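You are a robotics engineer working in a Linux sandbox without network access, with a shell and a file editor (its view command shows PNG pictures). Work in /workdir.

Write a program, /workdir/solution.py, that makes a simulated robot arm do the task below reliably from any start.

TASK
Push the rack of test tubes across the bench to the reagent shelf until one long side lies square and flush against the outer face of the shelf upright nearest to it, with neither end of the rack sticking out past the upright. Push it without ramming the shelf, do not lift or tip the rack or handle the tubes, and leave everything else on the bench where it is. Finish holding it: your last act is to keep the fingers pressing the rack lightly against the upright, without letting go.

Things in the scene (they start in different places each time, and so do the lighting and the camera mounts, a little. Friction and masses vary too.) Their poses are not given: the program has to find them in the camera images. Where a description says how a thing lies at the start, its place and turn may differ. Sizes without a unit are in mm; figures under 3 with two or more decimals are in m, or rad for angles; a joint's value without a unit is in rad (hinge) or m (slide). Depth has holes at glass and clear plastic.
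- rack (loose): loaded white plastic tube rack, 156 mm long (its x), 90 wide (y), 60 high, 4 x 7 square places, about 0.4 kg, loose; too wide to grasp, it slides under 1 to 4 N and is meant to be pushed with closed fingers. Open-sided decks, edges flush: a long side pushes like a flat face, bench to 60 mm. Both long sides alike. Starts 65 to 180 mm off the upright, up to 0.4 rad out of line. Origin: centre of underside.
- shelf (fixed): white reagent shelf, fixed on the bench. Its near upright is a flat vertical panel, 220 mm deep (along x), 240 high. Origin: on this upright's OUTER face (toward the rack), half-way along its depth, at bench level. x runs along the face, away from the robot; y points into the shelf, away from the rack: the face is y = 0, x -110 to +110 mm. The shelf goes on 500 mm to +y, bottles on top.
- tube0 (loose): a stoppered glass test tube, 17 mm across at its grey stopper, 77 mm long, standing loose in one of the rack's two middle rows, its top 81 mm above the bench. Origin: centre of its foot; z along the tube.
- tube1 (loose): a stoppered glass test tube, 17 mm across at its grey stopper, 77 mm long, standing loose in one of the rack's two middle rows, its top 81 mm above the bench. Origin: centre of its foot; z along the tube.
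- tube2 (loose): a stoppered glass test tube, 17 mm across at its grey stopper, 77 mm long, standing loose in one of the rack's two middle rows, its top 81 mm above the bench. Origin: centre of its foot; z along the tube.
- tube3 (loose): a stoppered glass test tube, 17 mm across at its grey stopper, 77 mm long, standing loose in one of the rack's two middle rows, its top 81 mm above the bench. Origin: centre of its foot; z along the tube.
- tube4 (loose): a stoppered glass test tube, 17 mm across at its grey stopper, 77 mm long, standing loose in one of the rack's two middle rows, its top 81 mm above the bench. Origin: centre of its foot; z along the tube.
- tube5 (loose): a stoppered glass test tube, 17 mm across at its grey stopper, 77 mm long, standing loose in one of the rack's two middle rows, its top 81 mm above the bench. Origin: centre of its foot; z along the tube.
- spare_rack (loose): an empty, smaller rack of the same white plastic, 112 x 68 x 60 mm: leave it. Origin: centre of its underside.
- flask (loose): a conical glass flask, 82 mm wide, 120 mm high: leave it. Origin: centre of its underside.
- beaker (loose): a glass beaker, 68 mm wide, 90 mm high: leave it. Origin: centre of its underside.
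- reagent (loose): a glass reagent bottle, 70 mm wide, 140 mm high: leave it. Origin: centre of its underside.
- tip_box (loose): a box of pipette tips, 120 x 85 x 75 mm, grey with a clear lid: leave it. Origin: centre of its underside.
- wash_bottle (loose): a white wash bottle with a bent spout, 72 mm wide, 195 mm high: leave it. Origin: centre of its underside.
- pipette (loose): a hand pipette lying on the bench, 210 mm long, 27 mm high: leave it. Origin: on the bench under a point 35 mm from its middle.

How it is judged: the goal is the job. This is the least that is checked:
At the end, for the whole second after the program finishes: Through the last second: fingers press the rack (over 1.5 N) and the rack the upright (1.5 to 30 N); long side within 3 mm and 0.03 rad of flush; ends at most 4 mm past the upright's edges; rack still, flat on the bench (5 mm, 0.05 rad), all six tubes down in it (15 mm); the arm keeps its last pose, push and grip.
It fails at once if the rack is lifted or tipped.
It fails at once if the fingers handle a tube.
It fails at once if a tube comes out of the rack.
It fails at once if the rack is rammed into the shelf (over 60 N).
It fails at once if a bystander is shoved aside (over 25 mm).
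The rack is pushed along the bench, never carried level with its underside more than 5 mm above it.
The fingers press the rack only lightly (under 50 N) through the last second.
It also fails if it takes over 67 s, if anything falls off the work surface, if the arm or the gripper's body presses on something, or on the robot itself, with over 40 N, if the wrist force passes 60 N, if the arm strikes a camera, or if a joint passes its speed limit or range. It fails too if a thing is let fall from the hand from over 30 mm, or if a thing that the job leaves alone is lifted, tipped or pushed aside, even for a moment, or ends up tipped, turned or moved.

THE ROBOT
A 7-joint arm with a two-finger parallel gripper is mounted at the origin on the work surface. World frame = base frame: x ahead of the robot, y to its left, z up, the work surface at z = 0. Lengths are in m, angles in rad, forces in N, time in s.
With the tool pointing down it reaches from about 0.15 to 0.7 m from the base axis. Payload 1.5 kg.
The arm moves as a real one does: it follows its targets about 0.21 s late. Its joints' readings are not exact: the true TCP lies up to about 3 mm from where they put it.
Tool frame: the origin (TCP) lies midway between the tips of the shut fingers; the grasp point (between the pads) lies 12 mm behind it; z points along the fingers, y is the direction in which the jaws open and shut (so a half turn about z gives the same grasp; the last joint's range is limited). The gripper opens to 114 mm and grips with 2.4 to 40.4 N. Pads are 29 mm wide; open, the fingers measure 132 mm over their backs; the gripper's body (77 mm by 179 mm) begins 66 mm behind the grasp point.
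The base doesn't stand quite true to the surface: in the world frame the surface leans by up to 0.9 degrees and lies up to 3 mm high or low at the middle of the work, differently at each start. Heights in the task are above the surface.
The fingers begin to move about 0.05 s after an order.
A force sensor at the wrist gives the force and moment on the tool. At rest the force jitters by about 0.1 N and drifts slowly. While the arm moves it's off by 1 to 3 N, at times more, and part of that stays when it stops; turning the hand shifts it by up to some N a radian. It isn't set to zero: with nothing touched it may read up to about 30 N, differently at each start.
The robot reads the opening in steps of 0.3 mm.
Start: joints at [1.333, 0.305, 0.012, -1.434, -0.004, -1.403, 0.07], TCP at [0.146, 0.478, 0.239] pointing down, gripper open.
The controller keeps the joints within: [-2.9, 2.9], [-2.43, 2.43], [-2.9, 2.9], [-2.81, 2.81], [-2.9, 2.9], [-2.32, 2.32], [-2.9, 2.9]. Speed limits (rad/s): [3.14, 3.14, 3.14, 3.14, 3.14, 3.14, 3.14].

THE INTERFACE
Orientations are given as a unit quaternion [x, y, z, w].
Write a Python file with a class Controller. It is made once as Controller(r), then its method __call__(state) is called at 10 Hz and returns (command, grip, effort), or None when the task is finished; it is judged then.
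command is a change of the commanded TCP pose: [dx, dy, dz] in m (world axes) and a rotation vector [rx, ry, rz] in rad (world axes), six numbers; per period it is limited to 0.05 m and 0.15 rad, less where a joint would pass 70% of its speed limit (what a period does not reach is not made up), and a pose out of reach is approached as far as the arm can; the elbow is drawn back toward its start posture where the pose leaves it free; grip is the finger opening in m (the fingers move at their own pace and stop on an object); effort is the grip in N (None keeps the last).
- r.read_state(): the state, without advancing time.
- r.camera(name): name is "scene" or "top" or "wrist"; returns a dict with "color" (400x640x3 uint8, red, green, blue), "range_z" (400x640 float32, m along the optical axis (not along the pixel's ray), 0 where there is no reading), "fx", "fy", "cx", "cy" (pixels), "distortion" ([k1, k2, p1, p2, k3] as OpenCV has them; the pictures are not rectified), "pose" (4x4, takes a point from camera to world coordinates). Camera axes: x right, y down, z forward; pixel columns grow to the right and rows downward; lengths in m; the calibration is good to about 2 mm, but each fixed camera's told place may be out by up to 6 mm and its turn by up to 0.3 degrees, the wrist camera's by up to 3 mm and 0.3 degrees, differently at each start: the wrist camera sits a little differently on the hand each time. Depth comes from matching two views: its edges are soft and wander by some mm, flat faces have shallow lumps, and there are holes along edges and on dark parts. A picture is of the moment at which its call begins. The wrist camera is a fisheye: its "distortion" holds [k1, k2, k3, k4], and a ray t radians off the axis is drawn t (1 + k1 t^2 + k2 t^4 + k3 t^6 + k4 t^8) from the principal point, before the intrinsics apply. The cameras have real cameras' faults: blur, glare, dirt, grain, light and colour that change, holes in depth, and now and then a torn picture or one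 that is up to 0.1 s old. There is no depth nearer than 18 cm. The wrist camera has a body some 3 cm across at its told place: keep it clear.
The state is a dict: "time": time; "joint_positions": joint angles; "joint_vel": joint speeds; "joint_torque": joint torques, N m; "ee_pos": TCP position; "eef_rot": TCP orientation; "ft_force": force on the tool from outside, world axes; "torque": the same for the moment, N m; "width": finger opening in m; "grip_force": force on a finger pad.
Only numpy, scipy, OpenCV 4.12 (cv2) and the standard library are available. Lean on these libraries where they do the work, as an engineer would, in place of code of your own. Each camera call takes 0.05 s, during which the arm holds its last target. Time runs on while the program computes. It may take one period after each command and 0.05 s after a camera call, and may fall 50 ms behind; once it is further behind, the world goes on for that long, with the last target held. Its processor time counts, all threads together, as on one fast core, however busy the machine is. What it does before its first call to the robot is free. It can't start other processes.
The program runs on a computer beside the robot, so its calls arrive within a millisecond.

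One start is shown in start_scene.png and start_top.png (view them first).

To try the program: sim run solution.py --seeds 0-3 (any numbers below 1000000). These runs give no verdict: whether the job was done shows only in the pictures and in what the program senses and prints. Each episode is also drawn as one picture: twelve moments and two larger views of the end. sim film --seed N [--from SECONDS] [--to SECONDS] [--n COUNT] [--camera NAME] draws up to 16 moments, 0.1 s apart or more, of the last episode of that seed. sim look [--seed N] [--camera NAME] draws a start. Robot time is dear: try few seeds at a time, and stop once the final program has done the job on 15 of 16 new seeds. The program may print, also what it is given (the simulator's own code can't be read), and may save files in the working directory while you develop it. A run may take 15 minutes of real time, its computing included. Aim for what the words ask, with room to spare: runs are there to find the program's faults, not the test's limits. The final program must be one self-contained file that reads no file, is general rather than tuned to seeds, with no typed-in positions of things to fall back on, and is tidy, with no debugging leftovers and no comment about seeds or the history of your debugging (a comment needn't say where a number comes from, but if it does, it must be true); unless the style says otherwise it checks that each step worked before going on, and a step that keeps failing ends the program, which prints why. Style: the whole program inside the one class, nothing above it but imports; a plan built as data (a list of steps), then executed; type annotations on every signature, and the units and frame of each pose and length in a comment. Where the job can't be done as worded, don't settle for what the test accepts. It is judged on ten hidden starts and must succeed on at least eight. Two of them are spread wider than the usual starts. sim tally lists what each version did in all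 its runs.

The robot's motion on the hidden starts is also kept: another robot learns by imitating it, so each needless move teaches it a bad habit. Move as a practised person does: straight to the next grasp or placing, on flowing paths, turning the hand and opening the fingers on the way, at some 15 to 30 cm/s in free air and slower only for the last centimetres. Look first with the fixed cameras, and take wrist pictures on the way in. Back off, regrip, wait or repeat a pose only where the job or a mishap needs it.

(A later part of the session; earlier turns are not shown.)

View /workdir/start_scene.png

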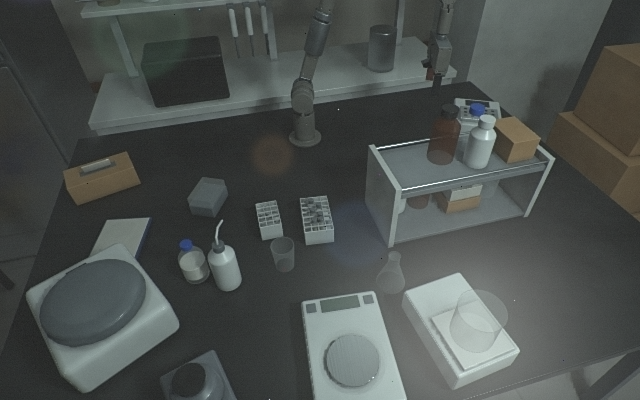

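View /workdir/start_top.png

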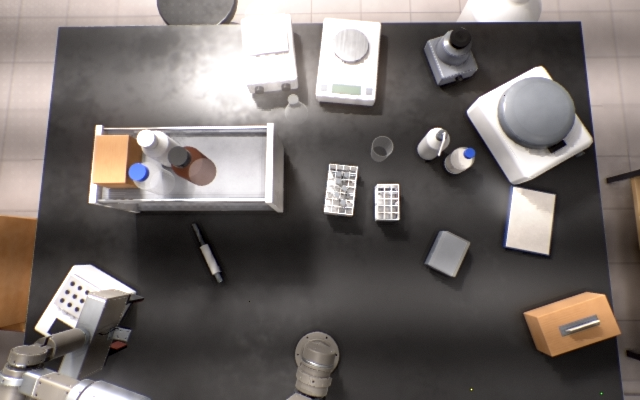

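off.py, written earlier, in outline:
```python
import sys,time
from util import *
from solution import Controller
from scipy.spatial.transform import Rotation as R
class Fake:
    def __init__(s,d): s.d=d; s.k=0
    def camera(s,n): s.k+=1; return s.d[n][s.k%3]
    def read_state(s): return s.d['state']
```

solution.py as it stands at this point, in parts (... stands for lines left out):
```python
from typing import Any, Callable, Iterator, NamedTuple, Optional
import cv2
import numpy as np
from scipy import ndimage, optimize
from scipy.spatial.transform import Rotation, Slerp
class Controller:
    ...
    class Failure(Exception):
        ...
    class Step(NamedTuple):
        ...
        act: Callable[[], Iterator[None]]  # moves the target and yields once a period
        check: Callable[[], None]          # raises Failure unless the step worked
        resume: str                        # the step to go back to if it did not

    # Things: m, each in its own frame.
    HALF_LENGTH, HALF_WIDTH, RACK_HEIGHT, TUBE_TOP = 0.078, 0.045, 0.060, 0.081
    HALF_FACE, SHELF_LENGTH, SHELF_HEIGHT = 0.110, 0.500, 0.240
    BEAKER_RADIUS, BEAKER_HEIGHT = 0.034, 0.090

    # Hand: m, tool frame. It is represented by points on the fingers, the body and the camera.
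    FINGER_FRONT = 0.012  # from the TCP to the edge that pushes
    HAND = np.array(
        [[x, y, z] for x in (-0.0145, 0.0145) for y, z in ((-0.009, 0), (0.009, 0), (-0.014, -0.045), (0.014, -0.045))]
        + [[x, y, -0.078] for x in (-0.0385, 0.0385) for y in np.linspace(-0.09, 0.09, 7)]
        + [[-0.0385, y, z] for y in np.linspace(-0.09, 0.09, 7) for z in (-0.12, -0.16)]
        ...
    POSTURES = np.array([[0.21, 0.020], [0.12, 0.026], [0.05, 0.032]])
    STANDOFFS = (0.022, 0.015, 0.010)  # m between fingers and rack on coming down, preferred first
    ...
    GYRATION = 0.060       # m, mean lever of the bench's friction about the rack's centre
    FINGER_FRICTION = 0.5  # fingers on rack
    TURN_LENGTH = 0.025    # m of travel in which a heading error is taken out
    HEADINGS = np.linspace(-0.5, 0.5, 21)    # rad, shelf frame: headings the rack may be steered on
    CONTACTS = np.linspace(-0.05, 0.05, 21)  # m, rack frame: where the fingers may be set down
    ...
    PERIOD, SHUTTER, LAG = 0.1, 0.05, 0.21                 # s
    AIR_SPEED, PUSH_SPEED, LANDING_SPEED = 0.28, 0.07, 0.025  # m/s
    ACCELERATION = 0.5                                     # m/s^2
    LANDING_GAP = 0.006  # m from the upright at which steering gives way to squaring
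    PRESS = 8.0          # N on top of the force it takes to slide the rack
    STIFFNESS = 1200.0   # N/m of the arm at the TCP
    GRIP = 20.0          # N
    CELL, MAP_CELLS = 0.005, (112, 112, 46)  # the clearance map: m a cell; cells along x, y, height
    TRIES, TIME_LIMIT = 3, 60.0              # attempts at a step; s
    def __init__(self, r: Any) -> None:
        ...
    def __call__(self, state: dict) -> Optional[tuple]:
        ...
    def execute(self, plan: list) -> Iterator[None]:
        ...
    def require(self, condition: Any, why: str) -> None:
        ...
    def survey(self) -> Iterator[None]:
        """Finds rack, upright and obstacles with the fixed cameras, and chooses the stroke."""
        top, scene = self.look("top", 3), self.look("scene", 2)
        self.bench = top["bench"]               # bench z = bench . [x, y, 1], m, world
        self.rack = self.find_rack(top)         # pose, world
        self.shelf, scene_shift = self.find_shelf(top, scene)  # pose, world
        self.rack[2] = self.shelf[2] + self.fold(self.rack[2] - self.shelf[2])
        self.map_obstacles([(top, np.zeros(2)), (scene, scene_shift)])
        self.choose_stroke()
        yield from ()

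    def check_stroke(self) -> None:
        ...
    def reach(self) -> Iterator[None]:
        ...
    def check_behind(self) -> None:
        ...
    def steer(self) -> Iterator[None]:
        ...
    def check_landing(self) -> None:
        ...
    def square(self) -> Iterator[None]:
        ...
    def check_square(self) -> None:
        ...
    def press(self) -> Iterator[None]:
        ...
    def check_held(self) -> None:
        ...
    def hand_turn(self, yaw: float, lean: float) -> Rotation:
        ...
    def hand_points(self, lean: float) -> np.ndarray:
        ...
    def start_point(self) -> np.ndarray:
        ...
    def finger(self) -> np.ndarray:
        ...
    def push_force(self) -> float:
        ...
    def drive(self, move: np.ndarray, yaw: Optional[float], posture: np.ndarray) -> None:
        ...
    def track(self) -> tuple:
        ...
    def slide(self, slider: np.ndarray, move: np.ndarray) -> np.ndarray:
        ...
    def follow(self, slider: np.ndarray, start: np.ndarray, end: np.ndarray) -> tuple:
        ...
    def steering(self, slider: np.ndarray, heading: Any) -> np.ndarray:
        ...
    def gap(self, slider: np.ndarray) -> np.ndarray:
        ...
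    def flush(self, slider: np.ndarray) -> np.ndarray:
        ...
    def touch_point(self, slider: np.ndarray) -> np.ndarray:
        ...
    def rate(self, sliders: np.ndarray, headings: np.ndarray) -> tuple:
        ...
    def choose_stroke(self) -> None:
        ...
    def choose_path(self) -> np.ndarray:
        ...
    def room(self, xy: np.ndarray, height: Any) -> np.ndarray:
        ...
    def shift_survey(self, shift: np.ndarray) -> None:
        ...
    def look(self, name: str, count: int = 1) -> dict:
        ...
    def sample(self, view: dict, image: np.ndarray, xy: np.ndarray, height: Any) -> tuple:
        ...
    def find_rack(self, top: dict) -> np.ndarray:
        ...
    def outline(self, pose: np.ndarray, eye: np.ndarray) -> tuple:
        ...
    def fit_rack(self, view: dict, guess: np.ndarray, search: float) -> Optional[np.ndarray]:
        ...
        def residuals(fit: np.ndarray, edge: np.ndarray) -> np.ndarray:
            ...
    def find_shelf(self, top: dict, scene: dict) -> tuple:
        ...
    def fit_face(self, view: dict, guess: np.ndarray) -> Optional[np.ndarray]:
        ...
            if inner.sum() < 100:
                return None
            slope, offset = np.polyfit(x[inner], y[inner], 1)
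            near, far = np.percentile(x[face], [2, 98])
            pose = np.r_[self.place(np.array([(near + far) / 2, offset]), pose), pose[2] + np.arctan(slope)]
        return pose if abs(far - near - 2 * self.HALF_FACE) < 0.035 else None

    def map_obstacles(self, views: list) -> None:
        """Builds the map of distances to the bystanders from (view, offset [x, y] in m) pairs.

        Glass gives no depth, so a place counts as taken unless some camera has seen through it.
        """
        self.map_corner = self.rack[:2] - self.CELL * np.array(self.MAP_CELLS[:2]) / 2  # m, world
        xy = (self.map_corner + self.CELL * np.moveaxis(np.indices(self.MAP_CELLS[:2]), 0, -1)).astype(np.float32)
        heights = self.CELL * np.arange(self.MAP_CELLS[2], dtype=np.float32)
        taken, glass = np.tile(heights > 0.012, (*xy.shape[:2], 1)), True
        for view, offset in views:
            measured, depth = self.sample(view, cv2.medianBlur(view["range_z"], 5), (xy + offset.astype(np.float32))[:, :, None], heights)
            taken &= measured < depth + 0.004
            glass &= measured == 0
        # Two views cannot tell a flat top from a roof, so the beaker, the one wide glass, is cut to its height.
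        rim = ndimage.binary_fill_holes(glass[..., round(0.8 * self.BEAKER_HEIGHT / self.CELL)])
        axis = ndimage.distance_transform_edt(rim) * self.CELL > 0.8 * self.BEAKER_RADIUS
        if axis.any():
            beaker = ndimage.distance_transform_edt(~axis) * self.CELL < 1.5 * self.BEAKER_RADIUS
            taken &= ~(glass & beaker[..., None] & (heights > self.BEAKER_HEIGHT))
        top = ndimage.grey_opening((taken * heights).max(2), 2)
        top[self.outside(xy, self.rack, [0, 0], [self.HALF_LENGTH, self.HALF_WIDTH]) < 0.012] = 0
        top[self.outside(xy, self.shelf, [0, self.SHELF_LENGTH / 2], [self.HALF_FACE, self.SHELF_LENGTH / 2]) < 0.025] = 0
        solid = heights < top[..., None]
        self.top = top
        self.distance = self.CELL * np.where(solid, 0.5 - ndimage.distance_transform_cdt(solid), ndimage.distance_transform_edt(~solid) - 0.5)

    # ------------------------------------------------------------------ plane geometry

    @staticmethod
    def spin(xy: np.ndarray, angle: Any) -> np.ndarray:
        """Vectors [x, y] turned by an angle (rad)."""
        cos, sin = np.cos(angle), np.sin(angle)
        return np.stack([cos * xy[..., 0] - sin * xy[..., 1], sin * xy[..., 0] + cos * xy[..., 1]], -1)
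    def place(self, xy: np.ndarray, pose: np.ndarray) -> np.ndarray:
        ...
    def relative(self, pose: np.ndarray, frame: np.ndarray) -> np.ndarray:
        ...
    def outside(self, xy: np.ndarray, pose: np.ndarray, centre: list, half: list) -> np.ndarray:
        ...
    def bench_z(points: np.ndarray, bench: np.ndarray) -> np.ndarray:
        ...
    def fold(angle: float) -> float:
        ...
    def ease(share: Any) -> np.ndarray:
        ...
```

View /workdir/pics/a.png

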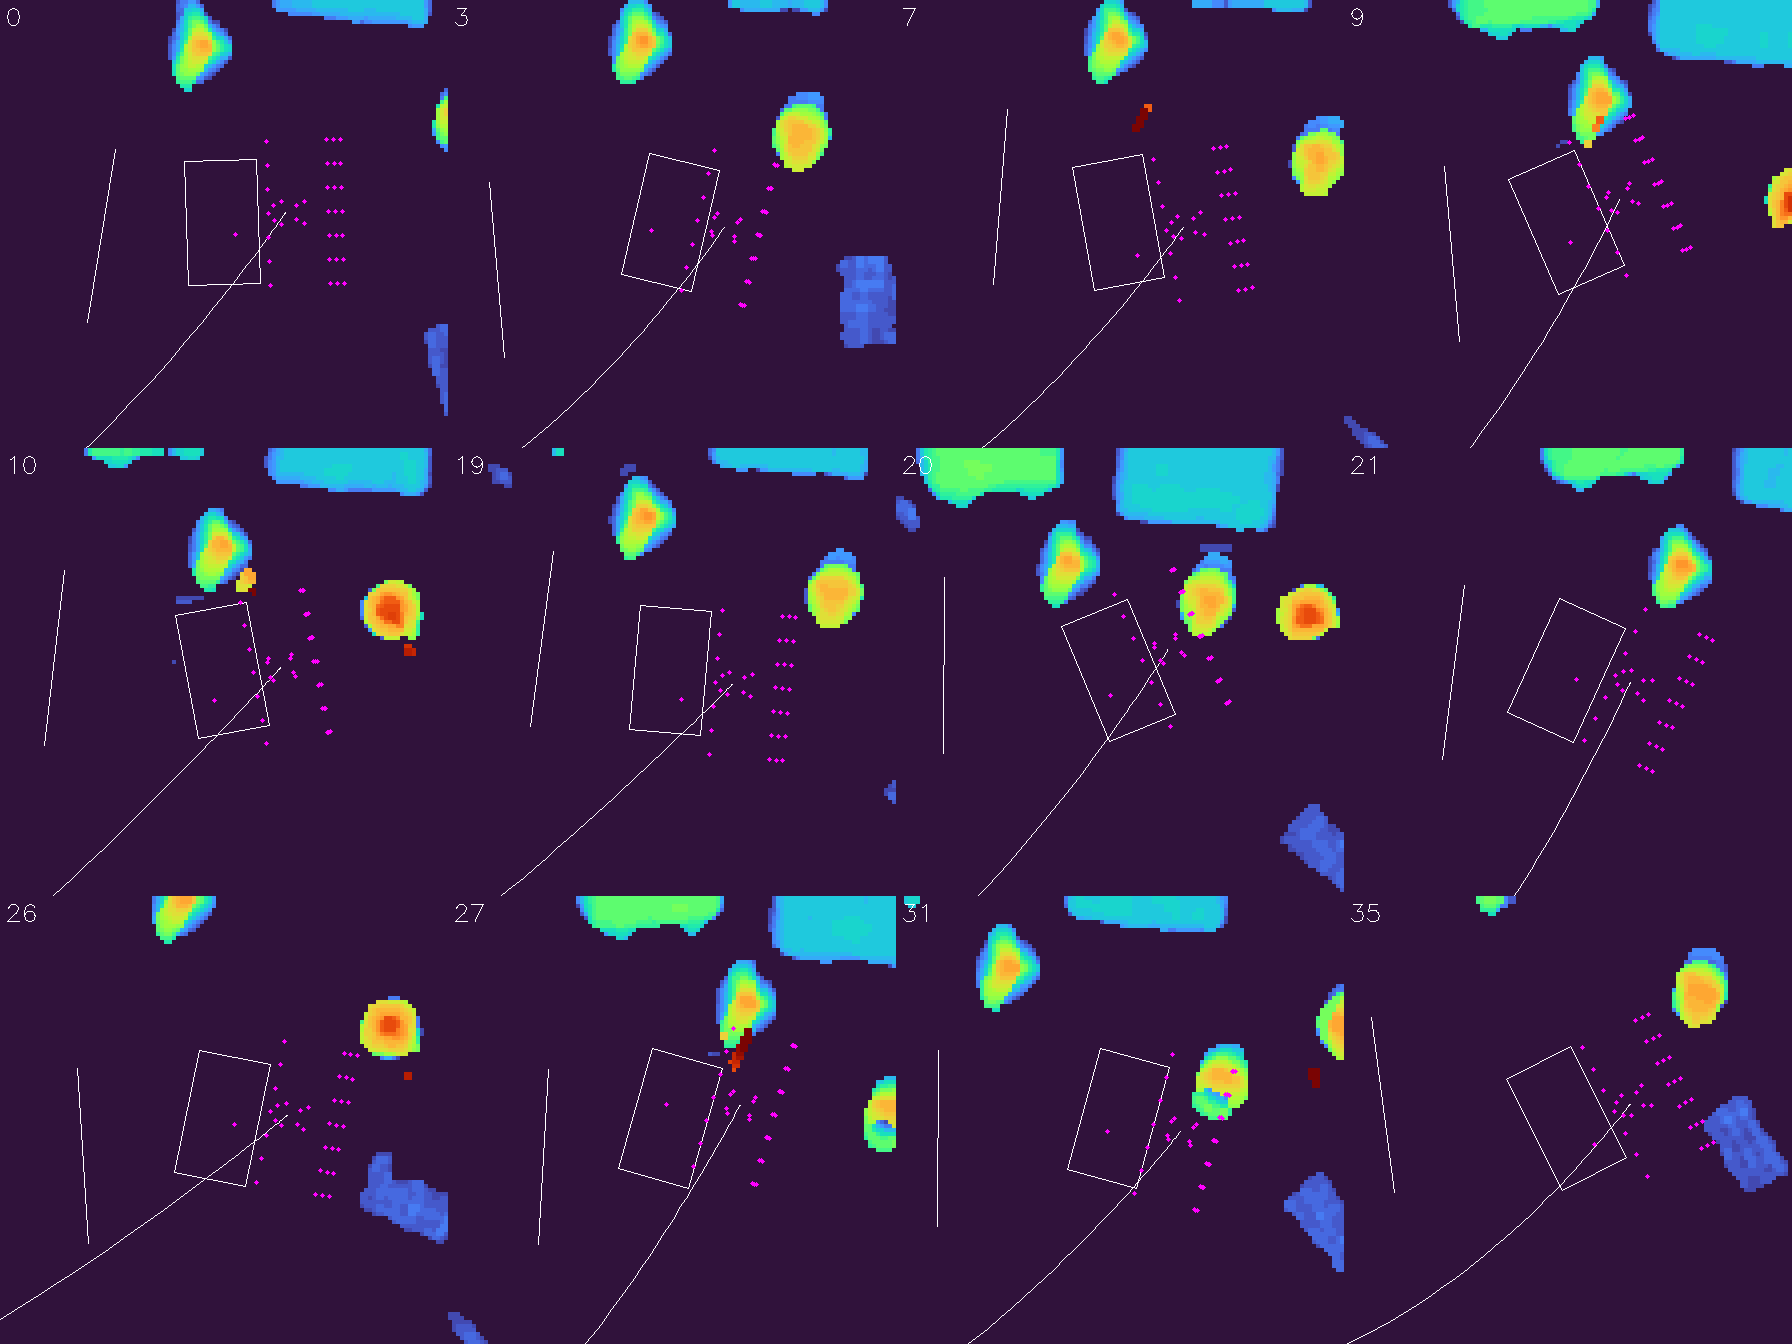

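```bash
cd /workdir; cat > prof.py <<'E'
from off import *
from scipy import ndimage
np.set_printoptions(precision=0,linewidth=200)
for i in (3,9,10,20,27,31,19,26):
    c=make(i); top,scene=c.look('top',3),c.look('scene',2); c.bench=top['bench']; c.rack=c.find_rack(top); c.shelf,off=c.find_shelf(top,scene)
    corner=c.rack[:2]-.28
    xy=(corner+.005*np.moveaxis(np.indices((112,112)),0,-1)).astype(np.float32); hs=.005*np.arange(46,dtype=np.float32)
    taken=True
    for v,o in ((top,np.zeros(2)),(scene,off)):
        m,d=c.sample(v,cv2.medianBlur(v['range_z'],5),(xy+o.astype(np.float32))[:,:,None],hs); taken=taken&(m<d+.004)
    L=range(3,40,2)
    D=np.dstack([ndimage.distance_transform_edt(ndimage.binary_fill_holes(taken[...,k]))*5-2.5 for k in L]).clip(0)
    S=D[...,:9].sum(2); S[c.outside(xy,c.shelf,[0,.25],[.11,.25])<.02]=0
    for p in np.argwhere((S==ndimage.maximum_filter(S,9))&(S>130)):
        if p[0]<100: print(i,p,D[p[0],p[1]])
print(np.array(L)*5)
d=load(20); z=lambda im:cv2.resize(im[190:320,220:440],None,fx=4,fy=4,interpolation=cv2.INTER_CUBIC)
d2=load(31)
cv2.imwrite('pics/a.png',np.vstack([np.hstack([z(e['scene'][0]['color'][:,:,::-1]),z(hcol(cloud(e['scene'][0])[...,2],0,.2))]) for e in (d,d2)]))
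E
python3 prof.py
```

View /workdir/pics/a.png

```text
3 [78 23] [33. 31. 30. 28. 27. 27. 31. 31. 29. 22. 19. 13.  9.  0.  0.  0.  0.  0.  0.]
9 [62  0] [26. 24. 24. 24. 27. 27. 28. 27. 24. 24. 24. 20. 12.  5.  8.  8.  2.  0.  0.]
9 [86 48] [36. 33. 32. 28. 23. 22. 18. 18. 16. 13. 13. 12.  5.  0.  0.  0.  0.  0.  0.]
10 [71 14] [32. 31. 32. 31. 31. 31. 28. 24. 27. 27. 30. 26. 19. 16. 12.  9.  0.  0.  0.]
10 [86 57] [37. 32. 28. 28. 22. 20. 18. 16. 13. 13. 12.  9.  2.  0.  0.  0.  0.  0.  0.]
20 [71  8] [29. 27. 29. 26. 28. 27. 29. 27. 28. 27. 27. 22. 16.  8.  5.  2.  0.  0.  0.]
20 [73 34] [31. 31. 30. 29. 27. 28. 31. 31. 28. 22. 16. 12.  8.  0.  0.  0.  0.  0.  0.]
20 [83 68] [37. 34. 30. 26. 26. 22. 18. 16. 16. 13. 12.  9.  5.  0.  0.  0.  0.  0.  0.]
27 [61 56] [47. 42. 13. 12.  9.  8.  2.  0.  0.  0.  0.  0.  0.  0.  0.  0.  0.  0.  0.]
27 [84 37] [34. 33. 30. 26. 23. 22. 18. 16. 16. 13. 13. 12.  2.  0.  0.  0.  0.  0.  0.]
31 [80  0] [28. 27. 26. 27. 24. 27. 28. 27. 27. 22. 19. 18.  8.  0.  0.  0.  0.  0.  0.]
31 [93 84] [36. 36. 31. 26. 24. 20. 19. 16. 16. 13. 12. 12.  8.  0.  0.  0.  0.  0.  0.]
19 [75 15] [32. 32. 28. 28. 26. 27. 31. 32. 30. 27. 22. 16.  8.  0.  0.  0.  0.  0.  0.]
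19 [94 63] [37. 33. 31. 28. 24. 22. 18. 16. 13. 12. 12. 12.  8.  0.  0.  0.  0.  0.  0.]
26 [78 14] [34. 32. 31. 31. 32. 31. 32. 31. 28. 28. 28. 22. 16.  8.  8.  2.  0.  0.  0.]
[ 15  25  35  45  55  65  75  85  95 105 115 125 135 145 155 165 175 185 195]
```

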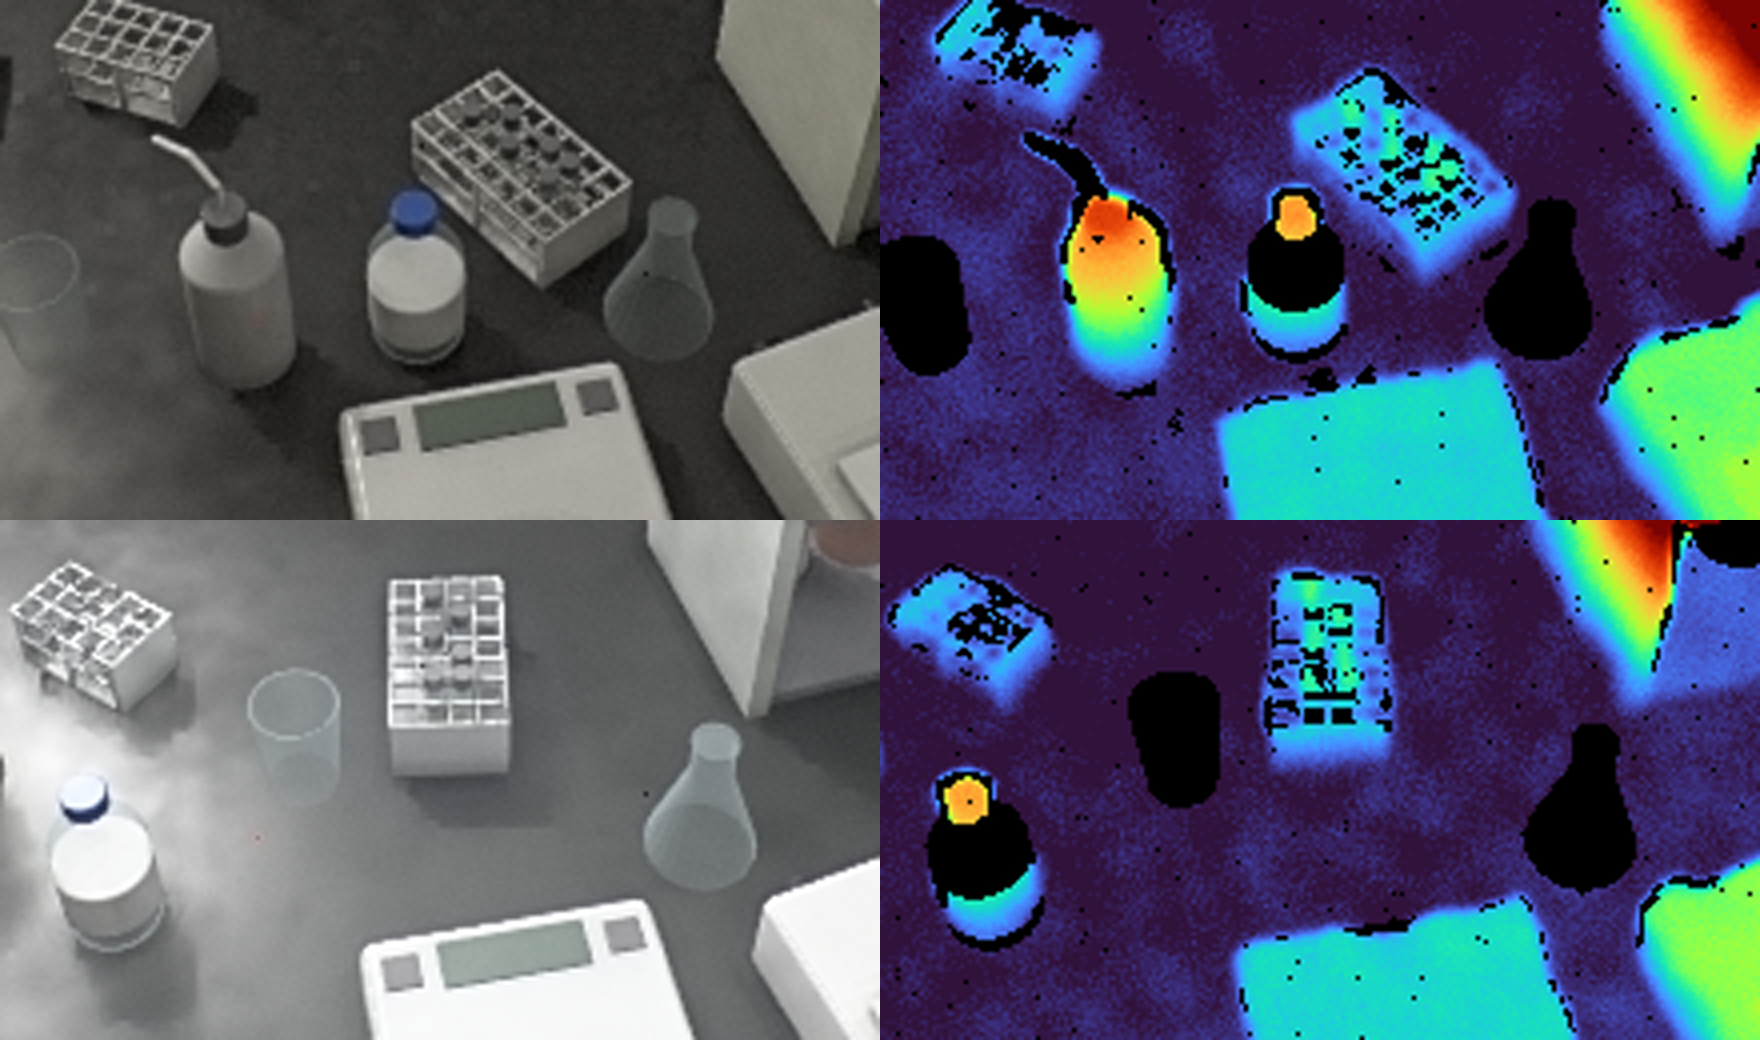

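```bash
cd /workdir; python3 - <<'E'
s=open('solution.py').read()
a=s.index('    def map_obstacles'); b=s.index('    # ------------------------------------------------------------------ plane geometry')
s=s[:a]+'''    def map_obstacles(self, top: dict, scene: dict, scene_shift: np.ndarray) -> None:
        """Builds the map of distances to the bystanders; scene_shift is the scene camera's offset ([x, y], m).

        Glass gives no depth, so a place counts as taken unless one of the cameras has seen through it.
        """
        self.map_corner = self.rack[:2] - self.CELL * np.array(self.MAP_CELLS[:2]) / 2  # m, world
        xy = (self.map_corner + self.CELL * np.moveaxis(np.indices(self.MAP_CELLS[:2]), 0, -1)).astype(np.float32)
        heights = self.CELL * np.arange(self.MAP_CELLS[2], dtype=np.float32)
        holes = cv2.morphologyEx((top["range_z"] == 0).astype(np.uint8), cv2.MORPH_OPEN, np.ones((4, 4)))
        holes = cv2.morphologyEx(holes, cv2.MORPH_CLOSE, cv2.getStructuringElement(cv2.MORPH_ELLIPSE, (9, 9)))
        above, depth = self.sample(top, cv2.medianBlur(top["range_z"], 5) * (1 - holes), xy[:, :, None], heights)
        taken = (above < depth + 0.004) & (heights > 0.012)
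        aside, depth = self.sample(scene, cv2.medianBlur(scene["range_z"], 5), (xy + scene_shift.astype(np.float32))[:, :, None], heights)
        taken &= aside < depth + 0.004

        # Two views overstate what is all glass, so such a vessel is replaced by its known shape.
        levels = range(4, 18, 2)
        glass = (taken & (above == 0)).astype(np.uint8)
        radii = self.CELL * (np.dstack([cv2.distanceTransform(glass[..., level], cv2.DIST_L2, 5) for level in levels]) - 0.5)
        capped = ndimage.maximum_filter((taken & (above > 0) & (heights > 0.11)).any(2), 9)
        vessels, eye = np.zeros_like(taken), top["eye"]
        for profile in self.GLASSWARE:
            misfit = abs(radii - np.interp(heights[levels], *profile)).mean(2) + capped
            if misfit.min() < 0.006:
                axis = xy[misfit < misfit.min() + 0.001].mean(0)
                sight_line = eye[:2] + (axis - eye[:2]) * (eye[2] - heights[:, None]) / (eye[2] - profile[0][-1] / 2)
                x, y = (xy[..., i, None] - sight_line[:, i].astype(np.float32) for i in (0, 1))
                taken &= (above > 0) | (x * x + y * y > 0.06 ** 2)
                vessels |= np.linalg.norm(xy - axis, axis=2)[..., None] < np.interp(heights - 0.001, *profile, right=0)

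        skyline = ndimage.grey_opening((taken * heights).max(2), 2)
        skyline[self.outside(xy, self.rack, [0, 0], [self.HALF_LENGTH, self.HALF_WIDTH]) < 0.018] = 0
        skyline[self.outside(xy, self.shelf, [0, self.SHELF_LENGTH / 2], [self.HALF_FACE, self.SHELF_LENGTH / 2]) < 0.025] = 0
        solid = (heights < skyline[..., None]) | vessels
        self.top = (solid * heights).max(2)
        self.distance = self.CELL * np.where(solid, 0.5 - ndimage.distance_transform_cdt(solid), ndimage.distance_transform_edt(~solid) - 0.5)

'''+s[b:]
s=s.replace("self.map_obstacles([(top, np.zeros(2)), (scene, scene_shift)])","self.map_obstacles(top, scene, scene_shift)")
s=s.replace("    BEAKER_RADIUS, BEAKER_HEIGHT = 0.034, 0.090\n","""    GLASSWARE = (([0.0, 0.090], [0.034, 0.034]),                           # beaker: heights, radii
                 ([0.0, 0.010, 0.090, 0.120], [0.041, 0.041, 0.017, 0.017]))  # flask
""")
open('solution.py','w').write(s)
E
OMP_NUM_THREADS=1 python3 off.py | awk '{print}' | grep -vE "so 0.022 \[0.21 0.02\] room 0.(0[3-9]|1).* cost 0"
```

View /workdir/pics/a.png

```text
3 [ 0.04  -0.221 -0.319  0.01 ] so 0.01 [0.05  0.032] room 0.014 head 0.20 end 0.003 cost 0.9 len 0.81 t 0.28 0.01
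8 [ 0.046 -0.191 -0.099  0.015] so 0.022 [0.21 0.02] room 0.028 head 0.10 end 0.002 cost 0.3 len 0.77 t 0.25 0.01
9 [ 0.028 -0.146  0.324  0.   ] so 0.022 [0.21 0.02] room 0.029 head 0.00 end -0.001 cost 0.0 len 0.83 t 0.23 0.01
20 [-0.005 -0.218  0.4    0.   ] so 0.01 [0.05  0.032] room 0.005 head -0.30 end -0.004 cost 2.2 len 0.87 t 0.29 0.02
26 [ 0.036 -0.177 -0.261  0.02 ] so 0.022 [0.21 0.02] room 0.024 head 0.05 end 0.002 cost 0.2 len 0.78 t 0.22 0.01
27 [ 0.057 -0.156 -0.225  0.035] so 0.022 [0.21 0.02] room 0.023 head 0.05 end 0.007 cost 2.5 len 0.78 t 0.24 0.01
30 [ 0.042 -0.149 -0.283  0.03 ] so 0.022 [0.21 0.02] room 0.135 head 0.10 end 0.006 cost 1.4 len 0.66 t 0.23 0.01
31 [ 0.026 -0.225 -0.263  0.005] so 0.022 [0.05  0.032] room -0.003 head 0.20 end 0.000 cost 1.6 len 0.85 t 0.21 0.01
[[ 0.     1.     0.   ]
 [ 0.98  -0.     0.199]
 [ 0.199 -0.    -0.98 ]]
```

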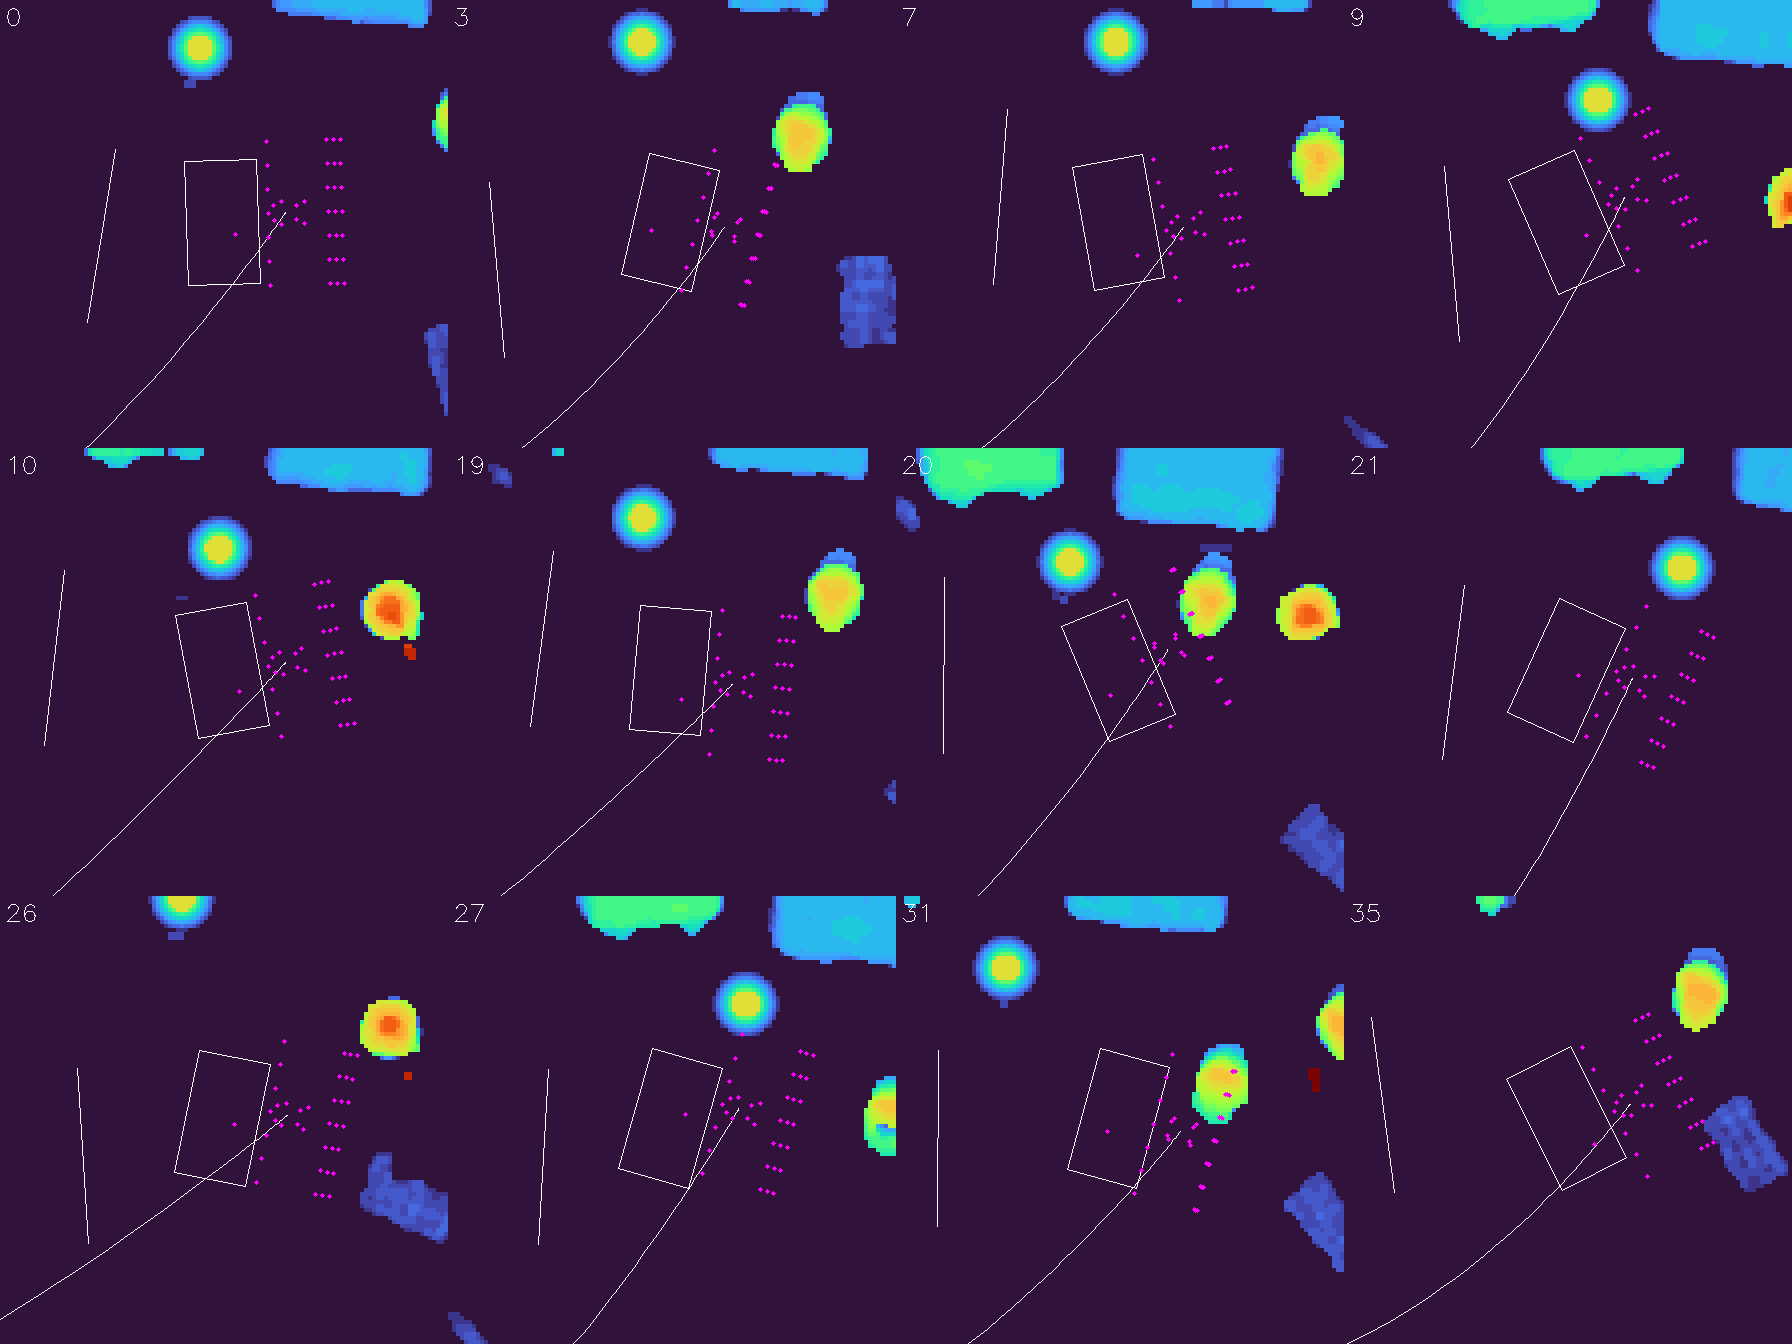

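```bash
cd /workdir; cp solution.py /tmp/s.py; sed -i 's/^            if misfit.min() < 0.006:/            k=np.unravel_index(misfit.argmin(),misfit.shape); self.dbg=getattr(self,"dbg",[])+[(round(misfit.min()*1e3,1),k,(radii[k]*1e3).round())]; self.h=holes\n&/' solution.py; python3 - <<'E'
from off import *
ims=[]
for i in (3,5,13,17,27,31,38,36,22,12):
    c=make(i); list(c.survey()); print(i,*[(a,tuple(map(int,k)),r) for a,k,r in c.dbg])
    ims.append(np.vstack([c.h[80:240,300:500]*255,(c.robot.d['top'][0]['range_z']==0)[80:240,300:500]*255]))
cv2.imwrite('pics/a.png',np.hstack(ims).astype(np.uint8))
log,cams=pickle.load(open('data/e1.pkl','rb'))
c=make(8); list(c.survey()); print(c.rack,c.shelf,c.bench); g=c.rack
np.set_printoptions(precision=4)
for i,cam in enumerate(cams):
    if i in(10,11) or i<2: continue
    c.robot.camera=lambda n:cam
    t=time.process_time(); v=c.look('wrist'); t1=time.process_time()
    if i>14: g=g+[0,cam['pose'][1,3]-cams[i-1]['pose'][1,3],0]
    p=c.fit_rack(v,g,.03 if i<10 else .015); t2=time.process_time()
    print(i,cam['pose'][:3,3],p,None if p is None else p[1]-cam['pose'][1,3],'%.4f'%c.bench_z(g,v['bench']),v['bench'][:2],'%.3f %.3f'%(t1-t,t2-t1))
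    if p is not None:g=p
E
cp /tmp/s.py solution.py
```

View /workdir/pics/a.png

```text
3 (np.float64(7.7), (101, 63), array([36., 32., 29., 26., 24., 22., 18.], dtype=float32)) (np.float64(1.9), (101, 63), array([36., 32., 29., 26., 24., 22., 18.], dtype=float32))
5 (np.float64(8.4), (99, 45), array([36., 32., 30., 26., 22., 18., 18.], dtype=float32)) (np.float64(2.7), (99, 45), array([36., 32., 30., 26., 22., 18., 18.], dtype=float32))
13 (np.float64(6.2), (89, 0), array([26., 28., 29., 28., 28., 28., 28.], dtype=float32)) (np.float64(1.9), (108, 47), array([35., 32., 29., 26., 24., 22., 18.], dtype=float32))
17 (np.float64(8.4), (97, 48), array([33., 32., 29., 26., 22., 18., 18.], dtype=float32)) (np.float64(3.2), (98, 48), array([35., 33., 28., 26., 22., 19., 15.], dtype=float32))
27 (np.float64(9.1), (85, 37), array([36., 32., 28., 26., 22., 18., 18.], dtype=float32)) (np.float64(3.4), (85, 37), array([36., 32., 28., 26., 22., 18., 18.], dtype=float32))
31 (np.float64(7.9), (93, 84), array([35., 33., 29., 26., 23., 19., 18.], dtype=float32)) (np.float64(2.5), (93, 84), array([35., 33., 29., 26., 23., 19., 18.], dtype=float32))
38 (np.float64(7.4), (69, 10), array([26., 26., 26., 26., 26., 28., 29.], dtype=float32)) (np.float64(2.5), (97, 78), array([36., 32., 29., 26., 22., 19., 18.], dtype=float32))
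36 (np.float64(2.5), (85, 0), array([29., 30., 30., 30., 32., 33., 33.], dtype=float32)) (np.float64(5.2), (111, 60), array([29., 30., 26., 22., 22., 18., 18.], dtype=float32))
22 (np.float64(8.5), (99, 42), array([33., 30., 29., 26., 22., 18., 18.], dtype=float32)) (np.float64(3.5), (99, 42), array([33., 30., 29., 26., 22., 18., 18.], dtype=float32))
12 (np.float64(7.6), (107, 58), array([35., 32., 29., 26., 22., 22., 18.], dtype=float32)) (np.float64(2.2), (107, 58), array([35., 32., 29., 26., 22., 22., 18.], dtype=float32))
[ 0.515  0.025 -0.016] [0.453 0.211 0.084] [-0.006 -0.001  0.005]
2 [0.2767 0.1308 0.4115] [ 0.5165  0.0238 -0.0101] -0.10699993801686096 0.0046 [ 0.0005 -0.0021] 0.007 0.022
3 [0.3329 0.0753 0.3984] [ 0.5159  0.0249 -0.0074] -0.05037772356676695 0.0040 [ 0.0011 -0.0031] 0.006 0.019
4 [0.3877 0.0321 0.3739] [ 0.5152  0.0244 -0.0109] -0.007648893726967667 0.0031 [ 0.001  -0.0033] 0.006 0.018
5 [0.4283 0.0054 0.3433] [ 0.5142  0.0241 -0.0108] 0.018724857332089367 0.0024 [ 0.001 -0.003] 0.006 0.018
6 [ 0.4657 -0.0073  0.2974] [ 0.5136  0.024  -0.0106] 0.03122397461454568 0.0020 [ 0.001  -0.0025] 0.005 0.017
7 [ 0.4854 -0.0104  0.2559] [ 0.5133  0.0239 -0.012 ] 0.0343272510654461 0.0017 [ 0.0009 -0.0019] 0.005 0.016
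8 [ 0.4906 -0.0117  0.2216] [ 0.5132  0.024  -0.0099] 0.03572324334652975 0.0016 [ 0.001  -0.0018] 0.006 0.017
9 [ 0.4913 -0.012   0.199 ] [ 0.5131  0.024  -0.0121] 0.03600686476223032 0.0017 [ 0.0012 -0.0001] 0.006 0.017
12 [ 0.4913 -0.012   0.1993] [ 0.5131  0.0239 -0.0121] 0.03591550063930343 0.0017 [ 0.0014 -0.0001] 0.005 0.019
13 [ 0.491  -0.0075  0.2008] [ 0.5131  0.024  -0.011 ] 0.031492406023295956 0.0017 [ 0.0013 -0.    ] 0.005 0.018
14 [0.4909 0.0079 0.2012] [ 0.5131  0.0238 -0.013 ] 0.015960246861737314 0.0017 [ 0.0015 -0.    ] 0.006 0.019
15 [0.4905 0.0225 0.201 ] [ 0.5121  0.0338 -0.0003] 0.011299442798808425 0.0017 [ 0.0013 -0.0005] 0.005 0.021
16 [0.49   0.038  0.2011] [0.511  0.0495 0.0174] 0.011529280575752483 0.0017 [ 0.0013 -0.0003] 0.005 0.019
17 [0.4895 0.0531 0.2011] [0.5105 0.0646 0.0215] 0.011531683208545057 0.0017 [ 0.0013 -0.0004] 0.005 0.017
18 [0.4891 0.0681 0.2011] [0.51   0.0796 0.0225] 0.011575567530210246 0.0017 [ 0.0014 -0.0002] 0.005 0.018
19 [0.4887 0.0831 0.2011] [0.5095 0.0946 0.0237] 0.01157027717395083 0.0017 [0.0012 0.    ] 0.005 0.018
20 [0.4884 0.0965 0.2011] [0.5093 0.108  0.0231] 0.011522175518099795 0.0017 [0.0012 0.0002] 0.005 0.017
21 [0.4879 0.113  0.2011] [0.5088 0.1246 0.0224] 0.011510850355118035 0.0017 [0.0011 0.0005] 0.005 0.019
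22 [0.4875 0.128  0.2011] [0.5084 0.1395 0.0224] 0.011501740002540645 0.0017 [0.0007 0.0013] 0.005 0.017
23 [0.4871 0.1416 0.2011] [0.508  0.1532 0.0222] 0.011665560380028361 0.0018 [0.001  0.0019] 0.005 0.019
24 [0.487  0.1451 0.2011] [0.5079 0.1566 0.0228] 0.011498615591207267 0.0018 [0.0005 0.0021] 0.006 0.016
25 [0.4868 0.1478 0.2011] [0.5077 0.1591 0.023 ] 0.011393641482736805 0.0019 [0.0009 0.0025] 0.005 0.019
26 [0.4868 0.1496 0.2011] [0.5077 0.1612 0.0239] 0.011619664593127604 0.0019 [0.0007 0.0028] 0.005 0.019
27 [0.4869 0.1514 0.2011] [0.5078 0.1633 0.025 ] 0.011890765613332466 0.0018 [0.0005 0.0026] 0.005 0.018
28 [0.4869 0.1533 0.2011] [0.5078 0.1648 0.0237] 0.011552926195947083 0.0019 [0.0007 0.0024] 0.005 0.017
29 [0.487  0.1549 0.2011] [0.5078 0.1664 0.0248] 0.011487495257209351 0.0019 [0.0006 0.0028] 0.005 0.016
30 [0.4871 0.1565 0.2011] [0.5072 0.1679 0.0443] 0.011413459700643225 0.0019 [0.0004 0.0033] 0.005 0.015
31 [0.4867 0.1597 0.2011] [0.5046 0.171  0.0904] 0.011357329606281802 0.0018 [0.0003 0.003 ] 0.005 0.013
32 [0.4867 0.1601 0.201 ] [0.5046 0.171  0.0898] 0.010920652841936745 0.0019 [0.0004 0.0029] 0.004 0.011
33 [0.4868 0.1608 0.2009] [0.5047 0.1711 0.0909] 0.010284886144998201 0.0019 [0.0004 0.0033] 0.003 0.010
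34 [0.4869 0.1612 0.2008] [0.5046 0.1711 0.0898] 0.009888563793638755 0.0019 [0.0002 0.0032] 0.004 0.011
35 [0.487  0.1618 0.2007] [0.5047 0.1711 0.0906] 0.00932004717951207 0.0019 [0.0003 0.0036] 0.004 0.011
36 [0.4871 0.1623 0.2006] [0.5047 0.171  0.0899] 0.008700292134258769 0.0019 [0.0004 0.0034] 0.004 0.014
```

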